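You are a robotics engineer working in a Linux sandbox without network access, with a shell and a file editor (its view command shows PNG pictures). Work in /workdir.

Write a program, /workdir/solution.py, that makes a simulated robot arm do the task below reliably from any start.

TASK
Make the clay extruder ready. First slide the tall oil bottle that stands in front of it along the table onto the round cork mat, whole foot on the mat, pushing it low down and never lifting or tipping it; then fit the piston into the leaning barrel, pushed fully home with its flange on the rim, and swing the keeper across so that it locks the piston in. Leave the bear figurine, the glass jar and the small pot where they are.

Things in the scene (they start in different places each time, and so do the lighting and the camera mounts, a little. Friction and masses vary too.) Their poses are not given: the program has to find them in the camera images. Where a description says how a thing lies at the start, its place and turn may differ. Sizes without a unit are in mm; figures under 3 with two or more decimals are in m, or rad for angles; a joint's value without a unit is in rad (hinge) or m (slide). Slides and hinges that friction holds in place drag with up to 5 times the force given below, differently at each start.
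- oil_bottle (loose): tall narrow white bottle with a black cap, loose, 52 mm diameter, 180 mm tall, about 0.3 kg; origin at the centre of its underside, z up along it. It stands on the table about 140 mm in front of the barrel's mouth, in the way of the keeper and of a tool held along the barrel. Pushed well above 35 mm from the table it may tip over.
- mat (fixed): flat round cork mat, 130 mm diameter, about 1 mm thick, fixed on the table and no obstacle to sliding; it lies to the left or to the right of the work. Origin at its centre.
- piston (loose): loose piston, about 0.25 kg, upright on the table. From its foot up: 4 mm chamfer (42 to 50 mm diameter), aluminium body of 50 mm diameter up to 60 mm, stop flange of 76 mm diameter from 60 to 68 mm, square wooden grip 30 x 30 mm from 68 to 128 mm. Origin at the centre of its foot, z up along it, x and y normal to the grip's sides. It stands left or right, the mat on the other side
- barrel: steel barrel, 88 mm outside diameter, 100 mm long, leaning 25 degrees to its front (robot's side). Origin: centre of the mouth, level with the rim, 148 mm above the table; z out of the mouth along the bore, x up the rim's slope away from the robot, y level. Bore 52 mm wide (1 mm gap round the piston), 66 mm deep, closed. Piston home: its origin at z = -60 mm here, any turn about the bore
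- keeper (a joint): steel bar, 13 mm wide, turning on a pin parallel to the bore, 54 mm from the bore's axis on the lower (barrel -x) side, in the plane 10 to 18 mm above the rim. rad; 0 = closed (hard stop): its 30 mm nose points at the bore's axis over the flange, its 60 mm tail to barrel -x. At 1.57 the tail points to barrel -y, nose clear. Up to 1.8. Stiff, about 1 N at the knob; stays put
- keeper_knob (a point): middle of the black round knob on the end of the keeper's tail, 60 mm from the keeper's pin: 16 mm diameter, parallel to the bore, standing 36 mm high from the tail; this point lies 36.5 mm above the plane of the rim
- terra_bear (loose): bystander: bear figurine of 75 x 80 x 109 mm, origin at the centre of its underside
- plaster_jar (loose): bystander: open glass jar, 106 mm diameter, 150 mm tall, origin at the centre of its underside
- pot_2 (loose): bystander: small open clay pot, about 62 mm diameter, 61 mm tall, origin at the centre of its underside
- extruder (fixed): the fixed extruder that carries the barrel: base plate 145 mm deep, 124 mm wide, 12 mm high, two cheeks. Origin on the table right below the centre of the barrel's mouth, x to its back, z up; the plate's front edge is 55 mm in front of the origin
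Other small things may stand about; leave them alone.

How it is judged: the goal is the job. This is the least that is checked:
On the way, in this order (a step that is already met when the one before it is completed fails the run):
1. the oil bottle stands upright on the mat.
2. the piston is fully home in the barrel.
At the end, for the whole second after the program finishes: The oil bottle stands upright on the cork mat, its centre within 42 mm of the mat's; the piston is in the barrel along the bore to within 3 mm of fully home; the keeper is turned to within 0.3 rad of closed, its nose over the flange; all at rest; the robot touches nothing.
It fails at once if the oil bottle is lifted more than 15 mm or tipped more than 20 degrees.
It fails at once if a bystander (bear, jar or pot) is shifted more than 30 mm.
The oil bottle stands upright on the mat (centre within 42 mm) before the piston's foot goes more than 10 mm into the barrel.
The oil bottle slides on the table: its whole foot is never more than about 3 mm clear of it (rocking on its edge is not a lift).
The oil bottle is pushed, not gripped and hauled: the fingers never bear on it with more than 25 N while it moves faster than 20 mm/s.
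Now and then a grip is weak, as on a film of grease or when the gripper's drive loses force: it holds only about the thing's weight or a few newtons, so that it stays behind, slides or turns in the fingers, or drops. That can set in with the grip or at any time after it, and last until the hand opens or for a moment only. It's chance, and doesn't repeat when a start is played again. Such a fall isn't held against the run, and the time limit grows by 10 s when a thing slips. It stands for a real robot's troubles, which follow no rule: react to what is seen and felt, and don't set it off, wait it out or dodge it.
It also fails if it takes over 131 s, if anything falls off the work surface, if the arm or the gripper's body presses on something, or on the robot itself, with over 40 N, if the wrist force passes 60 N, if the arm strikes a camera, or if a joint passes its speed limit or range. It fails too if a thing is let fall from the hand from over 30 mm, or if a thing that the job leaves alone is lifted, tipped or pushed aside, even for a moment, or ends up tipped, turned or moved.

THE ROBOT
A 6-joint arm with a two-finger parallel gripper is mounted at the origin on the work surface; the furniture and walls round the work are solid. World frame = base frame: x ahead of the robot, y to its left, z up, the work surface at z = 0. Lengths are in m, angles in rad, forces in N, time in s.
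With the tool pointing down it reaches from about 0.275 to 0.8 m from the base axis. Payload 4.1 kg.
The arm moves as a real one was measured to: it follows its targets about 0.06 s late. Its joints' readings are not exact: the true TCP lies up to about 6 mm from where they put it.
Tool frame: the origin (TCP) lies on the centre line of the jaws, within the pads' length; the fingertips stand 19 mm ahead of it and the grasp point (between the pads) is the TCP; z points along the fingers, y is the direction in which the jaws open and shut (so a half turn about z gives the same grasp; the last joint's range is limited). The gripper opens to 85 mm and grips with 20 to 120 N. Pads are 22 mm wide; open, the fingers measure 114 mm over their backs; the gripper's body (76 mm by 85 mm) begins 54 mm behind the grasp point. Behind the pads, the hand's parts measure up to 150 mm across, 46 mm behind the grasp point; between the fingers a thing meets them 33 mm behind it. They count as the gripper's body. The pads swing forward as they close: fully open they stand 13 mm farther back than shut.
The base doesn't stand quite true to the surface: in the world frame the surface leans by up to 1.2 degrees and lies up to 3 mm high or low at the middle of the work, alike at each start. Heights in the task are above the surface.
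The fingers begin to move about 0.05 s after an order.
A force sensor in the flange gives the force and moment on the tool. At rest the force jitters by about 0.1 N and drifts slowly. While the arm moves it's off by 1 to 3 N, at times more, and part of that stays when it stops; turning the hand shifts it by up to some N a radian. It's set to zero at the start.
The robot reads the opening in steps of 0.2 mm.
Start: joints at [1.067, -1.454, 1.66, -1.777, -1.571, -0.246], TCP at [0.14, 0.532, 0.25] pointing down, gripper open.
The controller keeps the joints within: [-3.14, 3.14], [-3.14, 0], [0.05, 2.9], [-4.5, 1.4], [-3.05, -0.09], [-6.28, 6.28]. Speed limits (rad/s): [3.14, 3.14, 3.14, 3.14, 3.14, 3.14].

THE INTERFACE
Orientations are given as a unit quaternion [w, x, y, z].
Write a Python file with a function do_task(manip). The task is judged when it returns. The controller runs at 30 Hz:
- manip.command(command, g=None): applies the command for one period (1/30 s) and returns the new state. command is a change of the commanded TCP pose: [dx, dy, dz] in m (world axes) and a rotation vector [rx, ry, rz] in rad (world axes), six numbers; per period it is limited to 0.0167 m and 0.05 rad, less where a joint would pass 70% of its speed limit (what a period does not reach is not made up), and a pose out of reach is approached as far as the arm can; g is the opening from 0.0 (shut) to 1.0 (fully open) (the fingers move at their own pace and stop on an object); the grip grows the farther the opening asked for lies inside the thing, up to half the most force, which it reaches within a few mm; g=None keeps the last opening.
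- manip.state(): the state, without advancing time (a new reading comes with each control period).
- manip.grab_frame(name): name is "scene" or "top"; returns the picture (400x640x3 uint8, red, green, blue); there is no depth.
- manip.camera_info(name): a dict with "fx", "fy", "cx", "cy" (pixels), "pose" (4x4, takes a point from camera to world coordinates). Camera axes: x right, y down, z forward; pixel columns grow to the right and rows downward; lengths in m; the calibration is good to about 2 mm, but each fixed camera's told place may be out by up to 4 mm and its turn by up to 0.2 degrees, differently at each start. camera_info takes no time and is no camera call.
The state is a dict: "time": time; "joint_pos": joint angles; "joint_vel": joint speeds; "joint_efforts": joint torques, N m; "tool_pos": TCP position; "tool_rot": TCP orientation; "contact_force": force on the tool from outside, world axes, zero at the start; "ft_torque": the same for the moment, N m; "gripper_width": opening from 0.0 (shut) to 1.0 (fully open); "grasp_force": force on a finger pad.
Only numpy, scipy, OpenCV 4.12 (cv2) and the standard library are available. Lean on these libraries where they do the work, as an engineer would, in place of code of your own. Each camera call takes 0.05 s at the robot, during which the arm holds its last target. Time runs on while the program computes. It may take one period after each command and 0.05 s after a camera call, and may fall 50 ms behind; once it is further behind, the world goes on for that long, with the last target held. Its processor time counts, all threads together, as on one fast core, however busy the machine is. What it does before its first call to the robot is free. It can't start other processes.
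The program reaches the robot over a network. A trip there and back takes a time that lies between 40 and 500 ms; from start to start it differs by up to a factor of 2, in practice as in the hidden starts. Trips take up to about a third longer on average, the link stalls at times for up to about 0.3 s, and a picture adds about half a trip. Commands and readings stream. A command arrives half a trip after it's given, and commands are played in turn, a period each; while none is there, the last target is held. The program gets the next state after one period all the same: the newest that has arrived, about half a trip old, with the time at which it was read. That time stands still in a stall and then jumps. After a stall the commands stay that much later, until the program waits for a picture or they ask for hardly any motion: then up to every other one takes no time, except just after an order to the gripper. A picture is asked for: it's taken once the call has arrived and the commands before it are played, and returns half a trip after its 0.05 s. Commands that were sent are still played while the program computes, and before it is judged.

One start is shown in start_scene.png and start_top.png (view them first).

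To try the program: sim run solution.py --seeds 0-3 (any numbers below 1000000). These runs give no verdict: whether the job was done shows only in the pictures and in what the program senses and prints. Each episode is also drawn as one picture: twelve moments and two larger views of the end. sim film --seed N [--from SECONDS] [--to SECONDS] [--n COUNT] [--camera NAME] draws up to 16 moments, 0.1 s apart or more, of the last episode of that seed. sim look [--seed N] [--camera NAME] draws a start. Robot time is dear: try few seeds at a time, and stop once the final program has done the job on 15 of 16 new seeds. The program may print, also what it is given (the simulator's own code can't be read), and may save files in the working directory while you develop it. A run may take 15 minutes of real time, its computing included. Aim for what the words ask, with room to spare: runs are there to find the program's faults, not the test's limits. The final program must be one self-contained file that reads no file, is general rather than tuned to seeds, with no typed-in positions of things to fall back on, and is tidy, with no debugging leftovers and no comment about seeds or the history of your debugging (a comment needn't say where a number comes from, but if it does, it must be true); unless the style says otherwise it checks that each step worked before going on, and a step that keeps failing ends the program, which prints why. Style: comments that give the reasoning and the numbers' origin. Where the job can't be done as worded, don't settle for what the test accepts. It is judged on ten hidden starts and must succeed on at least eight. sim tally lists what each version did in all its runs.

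View /workdir/start_scene.png

View /workdir/start_top.png

```bash
cd /workdir; ls -la; sim --help; nproc; python3 -c "import sys,numpy,scipy,cv2;print(sys.version,numpy.__version__,scipy.__version__,cv2.__version__)"
```

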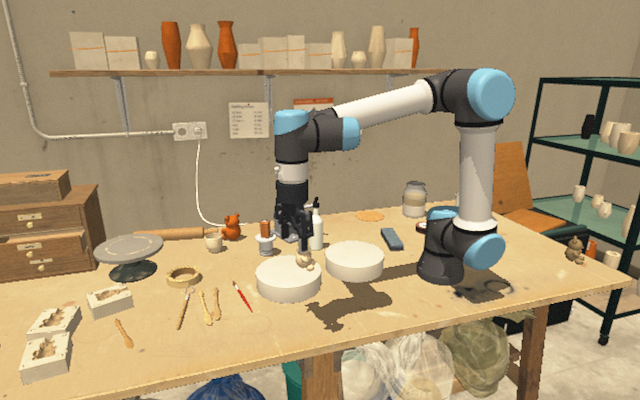

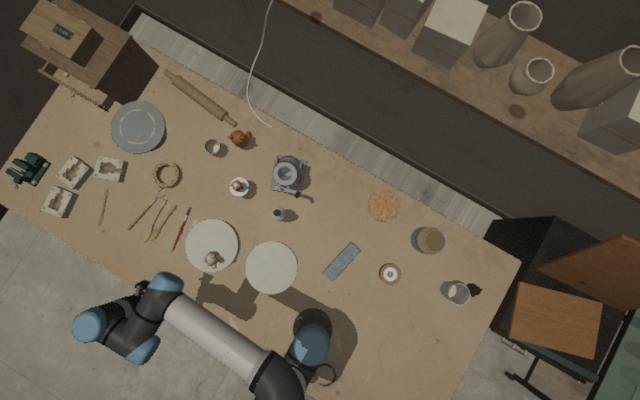

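```text
total 784
drwxr-xr-x  3 agent agent   4096 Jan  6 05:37 .
drwxr-xr-x 23 root  root    4096 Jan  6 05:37 ..
drwxr-xr-x  2 agent agent   4096 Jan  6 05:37 pics
-rw-r--r--  1 agent agent 417867 Jan  1  1970 start_scene.png
-rw-r--r--  1 agent agent 368071 Jan  1  1970 start_top.png
usage: sim [-h] {run,look,film,tally} ...

positional arguments:
  {run,look,film,tally}

options:
  -h, --help            show this help message and exit
4
3.13.15 (main, Aug  5 2026, 12:25:43) [GCC 15.3.0] 2.3.5 1.16.1 4.12.0
```

```bash
cd /workdir; for c in run look film tally; do sim $c --help; done; ls -la pics; python3 -c "
import cv2
a=cv2.imread('start_top.png');cv2.imwrite('/tmp/a.png',cv2.resize(a[120:300,190:450],None,fx=5,fy=5,interpolation=cv2.INTER_CUBIC))
a=cv2.imread('start_scene.png');cv2.imwrite('/tmp/b.png',cv2.resize(a[160:320,190:450],None,fx=5,fy=5,interpolation=cv2.INTER_CUBIC))"
```

View /tmp/a.png

View /tmp/b.png

```text
usage: sim run [-h] [--seeds SEEDS] [--film] program

positional arguments:
  program

options:
  -h, --help     show this help message and exit
  --seeds SEEDS
  --film
usage: sim look [-h] [--seed SEED] [--camera CAMERA]

options:
  -h, --help       show this help message and exit
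  --seed SEED
  --camera CAMERA
usage: sim film [-h] [--seed SEED] [--from START] [--to STOP] [--n N]
                [--camera CAMERA]

options:
  -h, --help       show this help message and exit
  --seed SEED
  --from START
  --to STOP
  --n N
  --camera CAMERA
usage: sim tally [-h] [program]

positional arguments:
  program

options:
  -h, --help  show this help message and exit
total 8
drwxr-xr-x 2 agent agent 4096 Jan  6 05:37 .
drwxr-xr-x 3 agent agent 4096 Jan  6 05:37 ..
```

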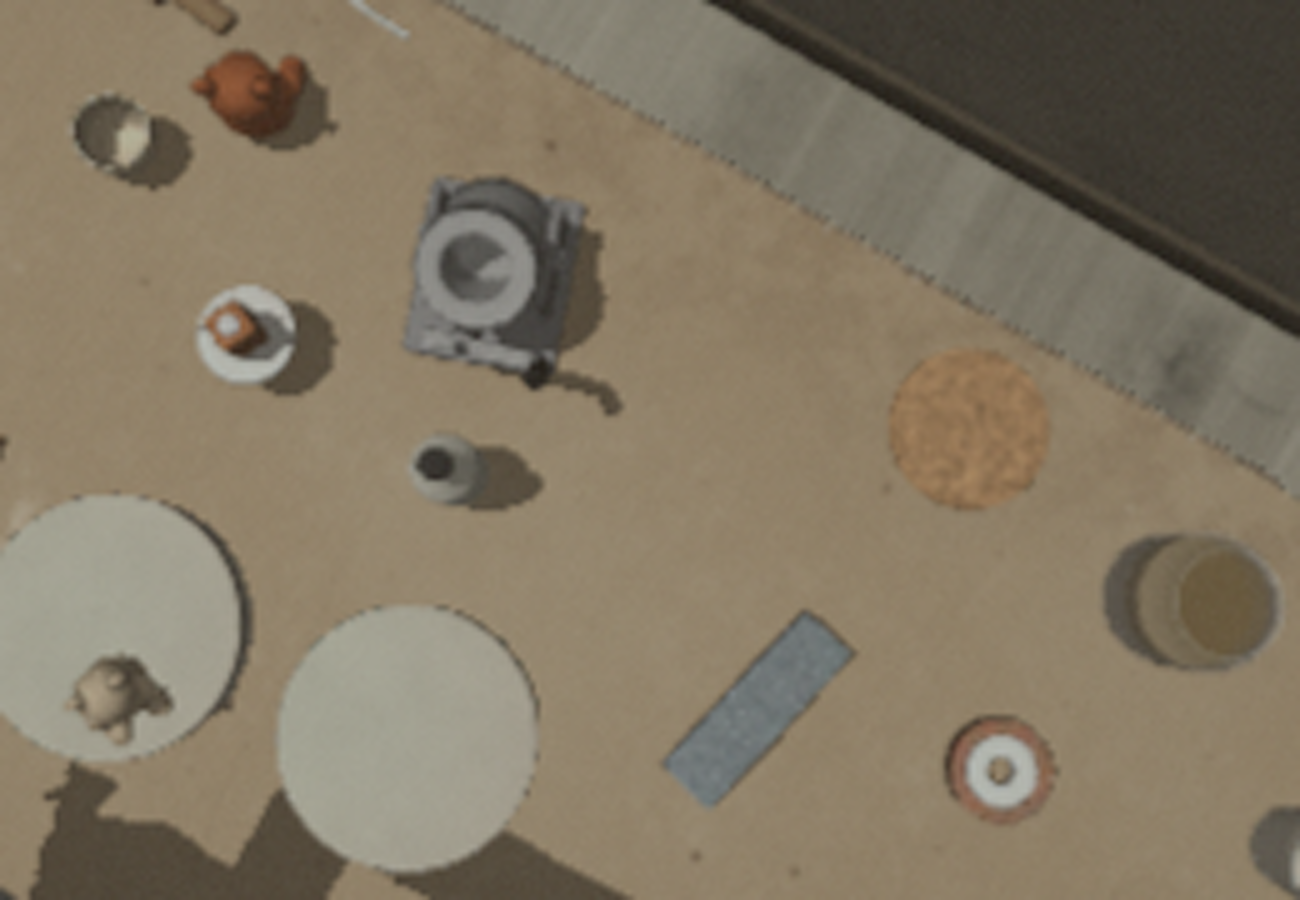

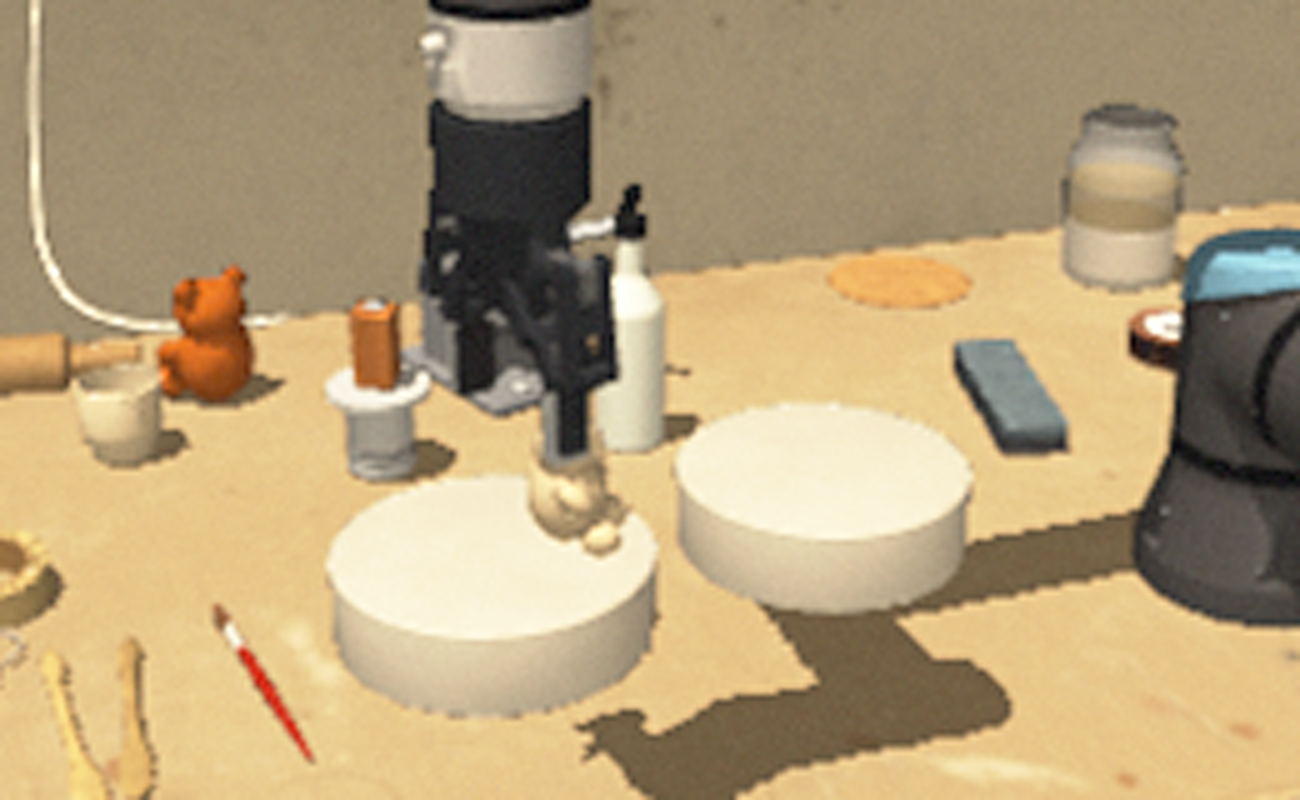

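```bash
cd /workdir; for s in 0 1 2 3 4 5 6 7; do sim look --seed $s --camera top; done; sim look --seed 1; ls pics; python3 -c "
import cv2,glob
for f in glob.glob('pics/*'): print(f,cv2.imread(f).shape)"
```

```text
picture: /workdir/pics/look_1.png
picture: /workdir/pics/look_2.png
picture: /workdir/pics/look_3.png
picture: /workdir/pics/look_4.png
picture: /workdir/pics/look_5.png
picture: /workdir/pics/look_6.png
picture: /workdir/pics/look_7.png
picture: /workdir/pics/look_8.png
picture: /workdir/pics/look_9.png
look_1.png
look_2.png
look_3.png
look_4.png
look_5.png
look_6.png
look_7.png
look_8.png
look_9.png
pics/look_5.png (400, 640, 3)
pics/look_8.png (400, 640, 3)
pics/look_9.png (400, 640, 3)
pics/look_4.png (400, 640, 3)
pics/look_3.png (400, 640, 3)
pics/look_6.png (400, 640, 3)
pics/look_7.png (400, 640, 3)
pics/look_1.png (400, 640, 3)
pics/look_2.png (400, 640, 3)
```

```bash
cd /workdir; python3 -c "
import cv2,numpy as np
im=[cv2.resize(cv2.imread(f'pics/look_{i}.png')[90:330,170:490],None,fx=2,fy=2,interpolation=cv2.INTER_CUBIC) for i in range(1,9)]
im.append(cv2.resize(cv2.imread('pics/look_9.png'),(640,480)))
cv2.imwrite('/tmp/a.png',np.vstack([np.hstack(im[i:i+3]) for i in (0,3,6)]))"
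```

View /tmp/a.png

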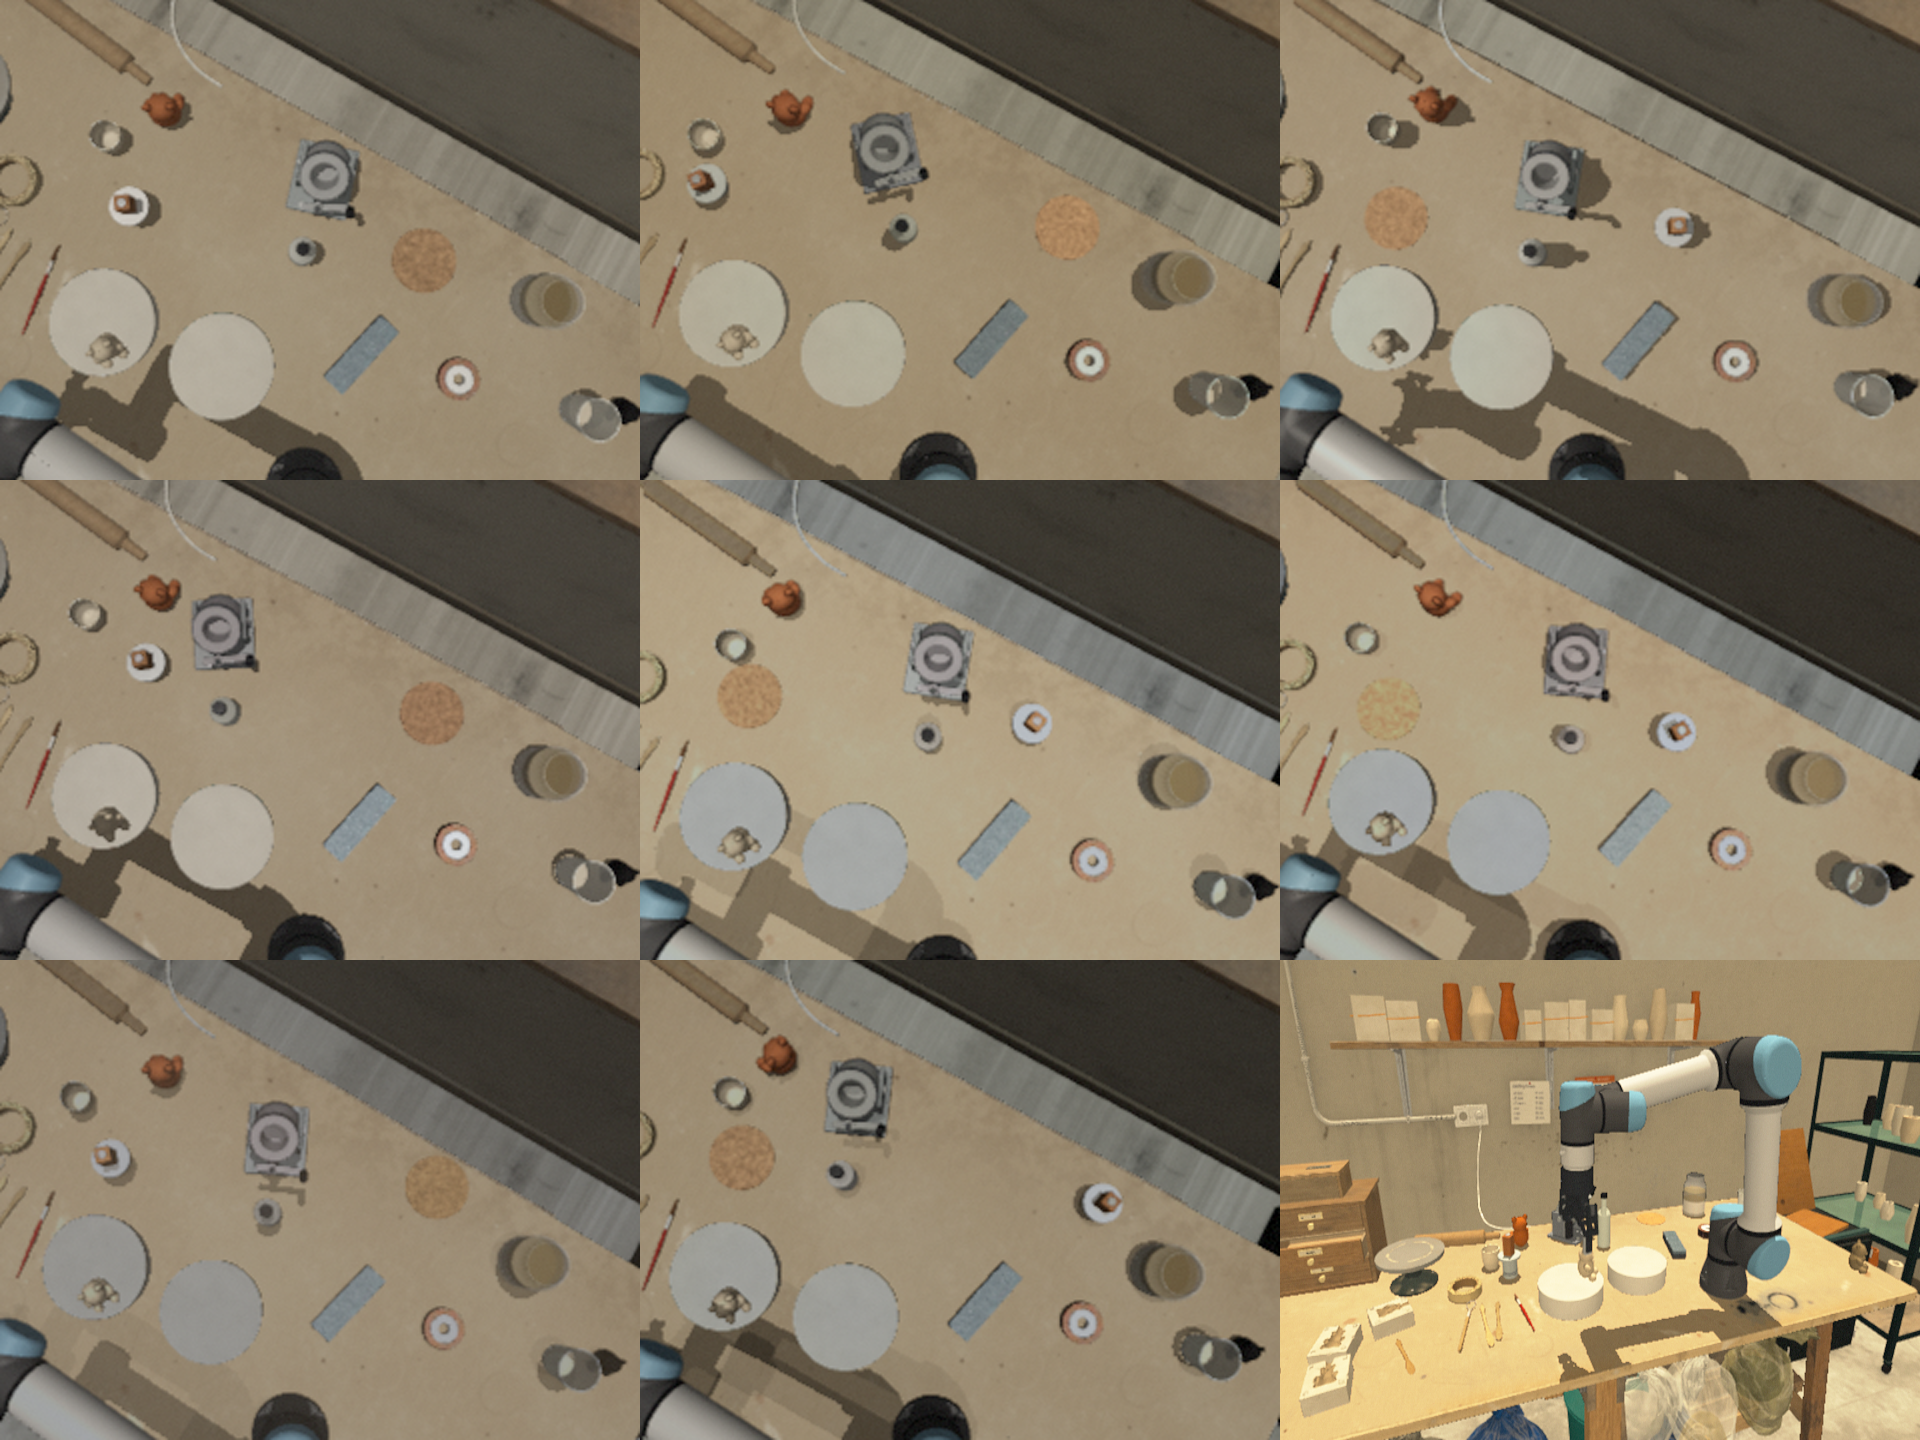

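```bash
mkdir -p /workdir/dev /workdir/data; cd /workdir; cat > dev/probe.py <<'E'
import numpy as np, pickle, time, os
def do_task(m):
    np.set_printoptions(precision=4,suppress=True,linewidth=150)
    s=m.state(); print(s)
    d={c:m.camera_info(c) for c in('top','scene')}; print(d)
    d['top0']=m.grab_frame('top'); print(m.state()['time'])
    d['top1']=m.grab_frame('top'); print(m.state()['time'])
    d['scene0']=m.grab_frame('scene')
    for i in range(30):
        s=m.command([0,0,0.008,0,0,0]); 
        if i%3==0: print(i,s['time'],s['tool_pos'],s['contact_force'])
    for i in range(20):
        s=m.command([0]*6,0.0)
        if i%2==0: print(i,s['time'],s['tool_pos'],s['contact_force'],s['gripper_width'])
    d['scene1']=m.grab_frame('scene')
    d['scene2']=m.grab_frame('scene')
    pickle.dump(d,open('data/p_%d.pkl'%(time.time_ns()),'wb'))
E
sim run dev/probe.py --seeds 0-1; ls data
```

```text
seed 0: ran (5.61 s)
  peaks (forces smoothed over 0.04 s; joint_speed as a share of its limit): {'wrist_N': 3.46, 'joint_speed': 0.31}
  printed:
    {'time': 0.0, 'joint_pos': array([ 1.0669, -1.4535,  1.66  , -1.7773, -1.5708, -0.2461]), 'joint_vel': array([ 0.0014, -0.0009, -0.0034, -0.0015, -0.0029, -0.0005]), 'joint_efforts': array([  0.0371, -27.5692, -22.7285,  -2.5402,   0.0112,   0.0018]), 'tool_pos': array([0.1402, 0.5318, 0.2503]), 'tool_rot': array([ 0.    ,  0.7921,  0.6104, -0.    ]), 'contact_force': array([0., 0., 0.]), 'ft_torque': array([-0.0001, -0.0013,  0.0008]), 'grasp_force': 0.0, 'gripper_width': 1.0001405152224825}
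    {'top': {'fx': 353.2813978912234, 'fy': 353.2813978912234, 'cx': 316.1439330249449, 'cy': 192.82168081359418, 'pose': array([[ 0.0041, -0.9935,  0.1139,  0.3875],
           [-0.9999, -0.0056, -0.0135,  0.0441],
           [ 0.014 , -0.1138, -0.9934,  1.4211],
           [ 0.    ,  0.    ,  0.    ,  1.    ]])}, 'scene': {'fx': 395.4742877412465, 'fy': 395.4742877412465, 'cx': 314.9869457088236, 'cy': 204.14191151350605, 'pose': array([[-0.7572, -0.1957,  0.6232, -0.4855],
           [-0.653 ,  0.2536, -0.7137,  1.1282],
           [-0.0184, -0.9473, -0.3198,  0.6171],
           [ 0.    ,  0.    ,  0.    ,  1.    ]])}}
    0.35
    0.8833
    0 1.4333 [0.1402 0.5318 0.2503] [ 0.0023 -0.1611  0.1219]
    3 1.5333 [0.1402 0.5318 0.2503] [-0.0165  0.0324  0.0411]
    6 1.6667 [0.1402 0.5318 0.2503] [ 0.1397  0.04   -0.0185]
    9 1.7667 [0.1402 0.5318 0.2503] [ 0.0678 -0.1087 -0.0356]
    12 1.8333 [0.1399 0.5313 0.2548] [-0.2567  0.0442 -4.3269]
    15 1.9583 [0.1402 0.5318 0.2847] [ 0.675  -0.6658 -0.3874]
    18 2.0583 [0.1402 0.5319 0.3089] [ 0.0178  0.1115 -0.2766]
    21 2.1333 [0.1402 0.5318 0.327 ] [-0.3891  0.3409  0.0918]
    24 2.25 [0.1402 0.5318 0.3549] [0.2028 0.0921 0.3933]
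    27 2.35 [0.1402 0.5318 0.3772] [ 0.0596  0.0016 -1.5148]
    0 2.45 [0.1402 0.5319 0.4009] [-0.2591  0.9045 -0.6387] 1.0001405152224825
    2 2.5167 [0.1402 0.5318 0.417 ] [-0.6446 -0.1906 -0.5247] 1.0001405152224825
    4 2.55 [0.1402 0.5318 0.425 ] [-0.1214  0.0483 -0.3881] 1.0001405152224825
    6 2.6583 [0.1402 0.5318 0.451 ] [-0.0354  0.199  -0.3804] 1.0001405152224825
    8 2.6917 [0.1402 0.5318 0.459 ] [-0.5621  0.0487 -0.5952] 1.0001405152224825
    10 2.7833 [0.1402 0.5318 0.481 ] [ 1.0795  0.2371 -1.734 ] 1.0001405152224825
    12 2.8167 [0.1403 0.532  0.4877] [0.3679 0.3989 4.9134] 1.0001405152224825
    14 2.9167 [0.1402 0.5319 0.4908] [ 0.2425  0.2464 -0.5586] 0.8703512880562061
    16 3.0 [0.1402 0.5319 0.4903] [ 0.0432 -0.1756 -0.2916] 0.7348360655737706
    18 3.025 [0.1402 0.5318 0.4903] [ 0.0876  0.1839 -0.2469] 0.6909367681498829
seed 1: ran (5.09 s)
  peaks (forces smoothed over 0.04 s; joint_speed as a share of its limit): {'wrist_N': 3.46, 'joint_speed': 0.31}
  printed:
    {'time': 0.0, 'joint_pos': array([ 1.0669, -1.4535,  1.66  , -1.7773, -1.5708, -0.2461]), 'joint_vel': array([-0.0009,  0.0007, -0.0029, -0.0003,  0.0034,  0.0024]), 'joint_efforts': array([  0.0381, -27.5753, -22.7262,  -2.5395,   0.0163,   0.0043]), 'tool_pos': array([0.1402, 0.5318, 0.2503]), 'tool_rot': array([-0.    ,  0.7921,  0.6103,  0.    ]), 'contact_force': array([0., 0., 0.]), 'ft_torque': array([0.0148, 0.0099, 0.0056]), 'grasp_force': 0.0, 'gripper_width': 1.0001405152224825}
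    {'top': {'fx': 353.2813978912234, 'fy': 353.2813978912234, 'cx': 316.1439330249449, 'cy': 192.82168081359418, 'pose': array([[-0.0193, -0.9958,  0.0892,  0.3897],
           [-0.9996,  0.0176, -0.0198,  0.0326],
           [ 0.0182, -0.0895, -0.9958,  1.4183],
           [ 0.    ,  0.    ,  0.    ,  1.    ]])}, 'scene': {'fx': 395.4742877412465, 'fy': 395.4742877412465, 'cx': 314.9869457088236, 'cy': 204.14191151350605, 'pose': array([[-0.7392, -0.2193,  0.6368, -0.4702],
           [-0.6735,  0.2366, -0.7003,  1.1461],
           [ 0.0029, -0.9465, -0.3226,  0.6215],
           [ 0.    ,  0.    ,  0.    ,  1.    ]])}}
    0.2917
    0.725
    0 1.1667 [0.1402 0.5318 0.2503] [-0.1788  0.2291  0.0619]
    3 1.2583 [0.1402 0.5318 0.2503] [-0.0421  0.2011  0.0076]
    6 1.35 [0.1402 0.5318 0.2503] [ 0.0176 -0.1329 -0.0094]
    9 1.4667 [0.1399 0.5313 0.2564] [ 0.4629  0.6887 -4.0638]
    12 1.5583 [0.1402 0.5318 0.2771] [-0.2161  0.4168 -0.7112]
    15 1.6667 [0.1403 0.5319 0.3025] [-0.8539  0.8279  1.1424]
    18 1.775 [0.1402 0.5318 0.3268] [-0.6627  0.6506 -0.4602]
    21 1.8417 [0.1402 0.5318 0.3429] [0.2454 0.6335 1.286 ]
    24 1.9667 [0.1402 0.5318 0.373 ] [-0.031   1.3725  0.1066]
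    27 2.075 [0.1402 0.5319 0.3989] [ 0.8248  0.4003 -0.4041]
    0 2.1667 [0.1402 0.5319 0.4209] [ 0.7625  0.7883 -1.0815] 1.0001405152224825
    2 2.2333 [0.1402 0.5318 0.437 ] [ 1.7227  0.4886 -0.7675] 1.0001405152224825
    4 2.3083 [0.1402 0.5318 0.455 ] [0.9498 0.2681 0.4332] 1.0001405152224825
    6 2.375 [0.1402 0.5318 0.471 ] [0.2062 0.7119 0.4658] 1.0001405152224825
    8 2.4333 [0.1402 0.5319 0.4848] [-0.3402 -0.0662  3.3471] 1.0001405152224825
    10 2.4833 [0.1403 0.532  0.4908] [0.0838 0.1368 2.4277] 0.9715105386416861
    12 2.5667 [0.1403 0.5319 0.4906] [-0.0345  0.4119 -0.725 ] 0.8436299765807962
    14 2.6333 [0.1403 0.5319 0.4903] [ 0.0203  0.2574 -0.2494] 0.7348360655737706
    16 2.7083 [0.1402 0.5318 0.4903] [ 0.0009  0.2051 -0.0812] 0.6050468384074942
    18 2.7667 [0.1402 0.5318 0.4903] [-0.0096  0.2801 -0.2232] 0.5000702576112412
seed 0 drawn, picture: /workdir/pics/film_2_0.png
seed 1 drawn, picture: /workdir/pics/film_2_1.png
2 run
p_1799213933517198274.pkl
p_1799213933771798546.pkl
```

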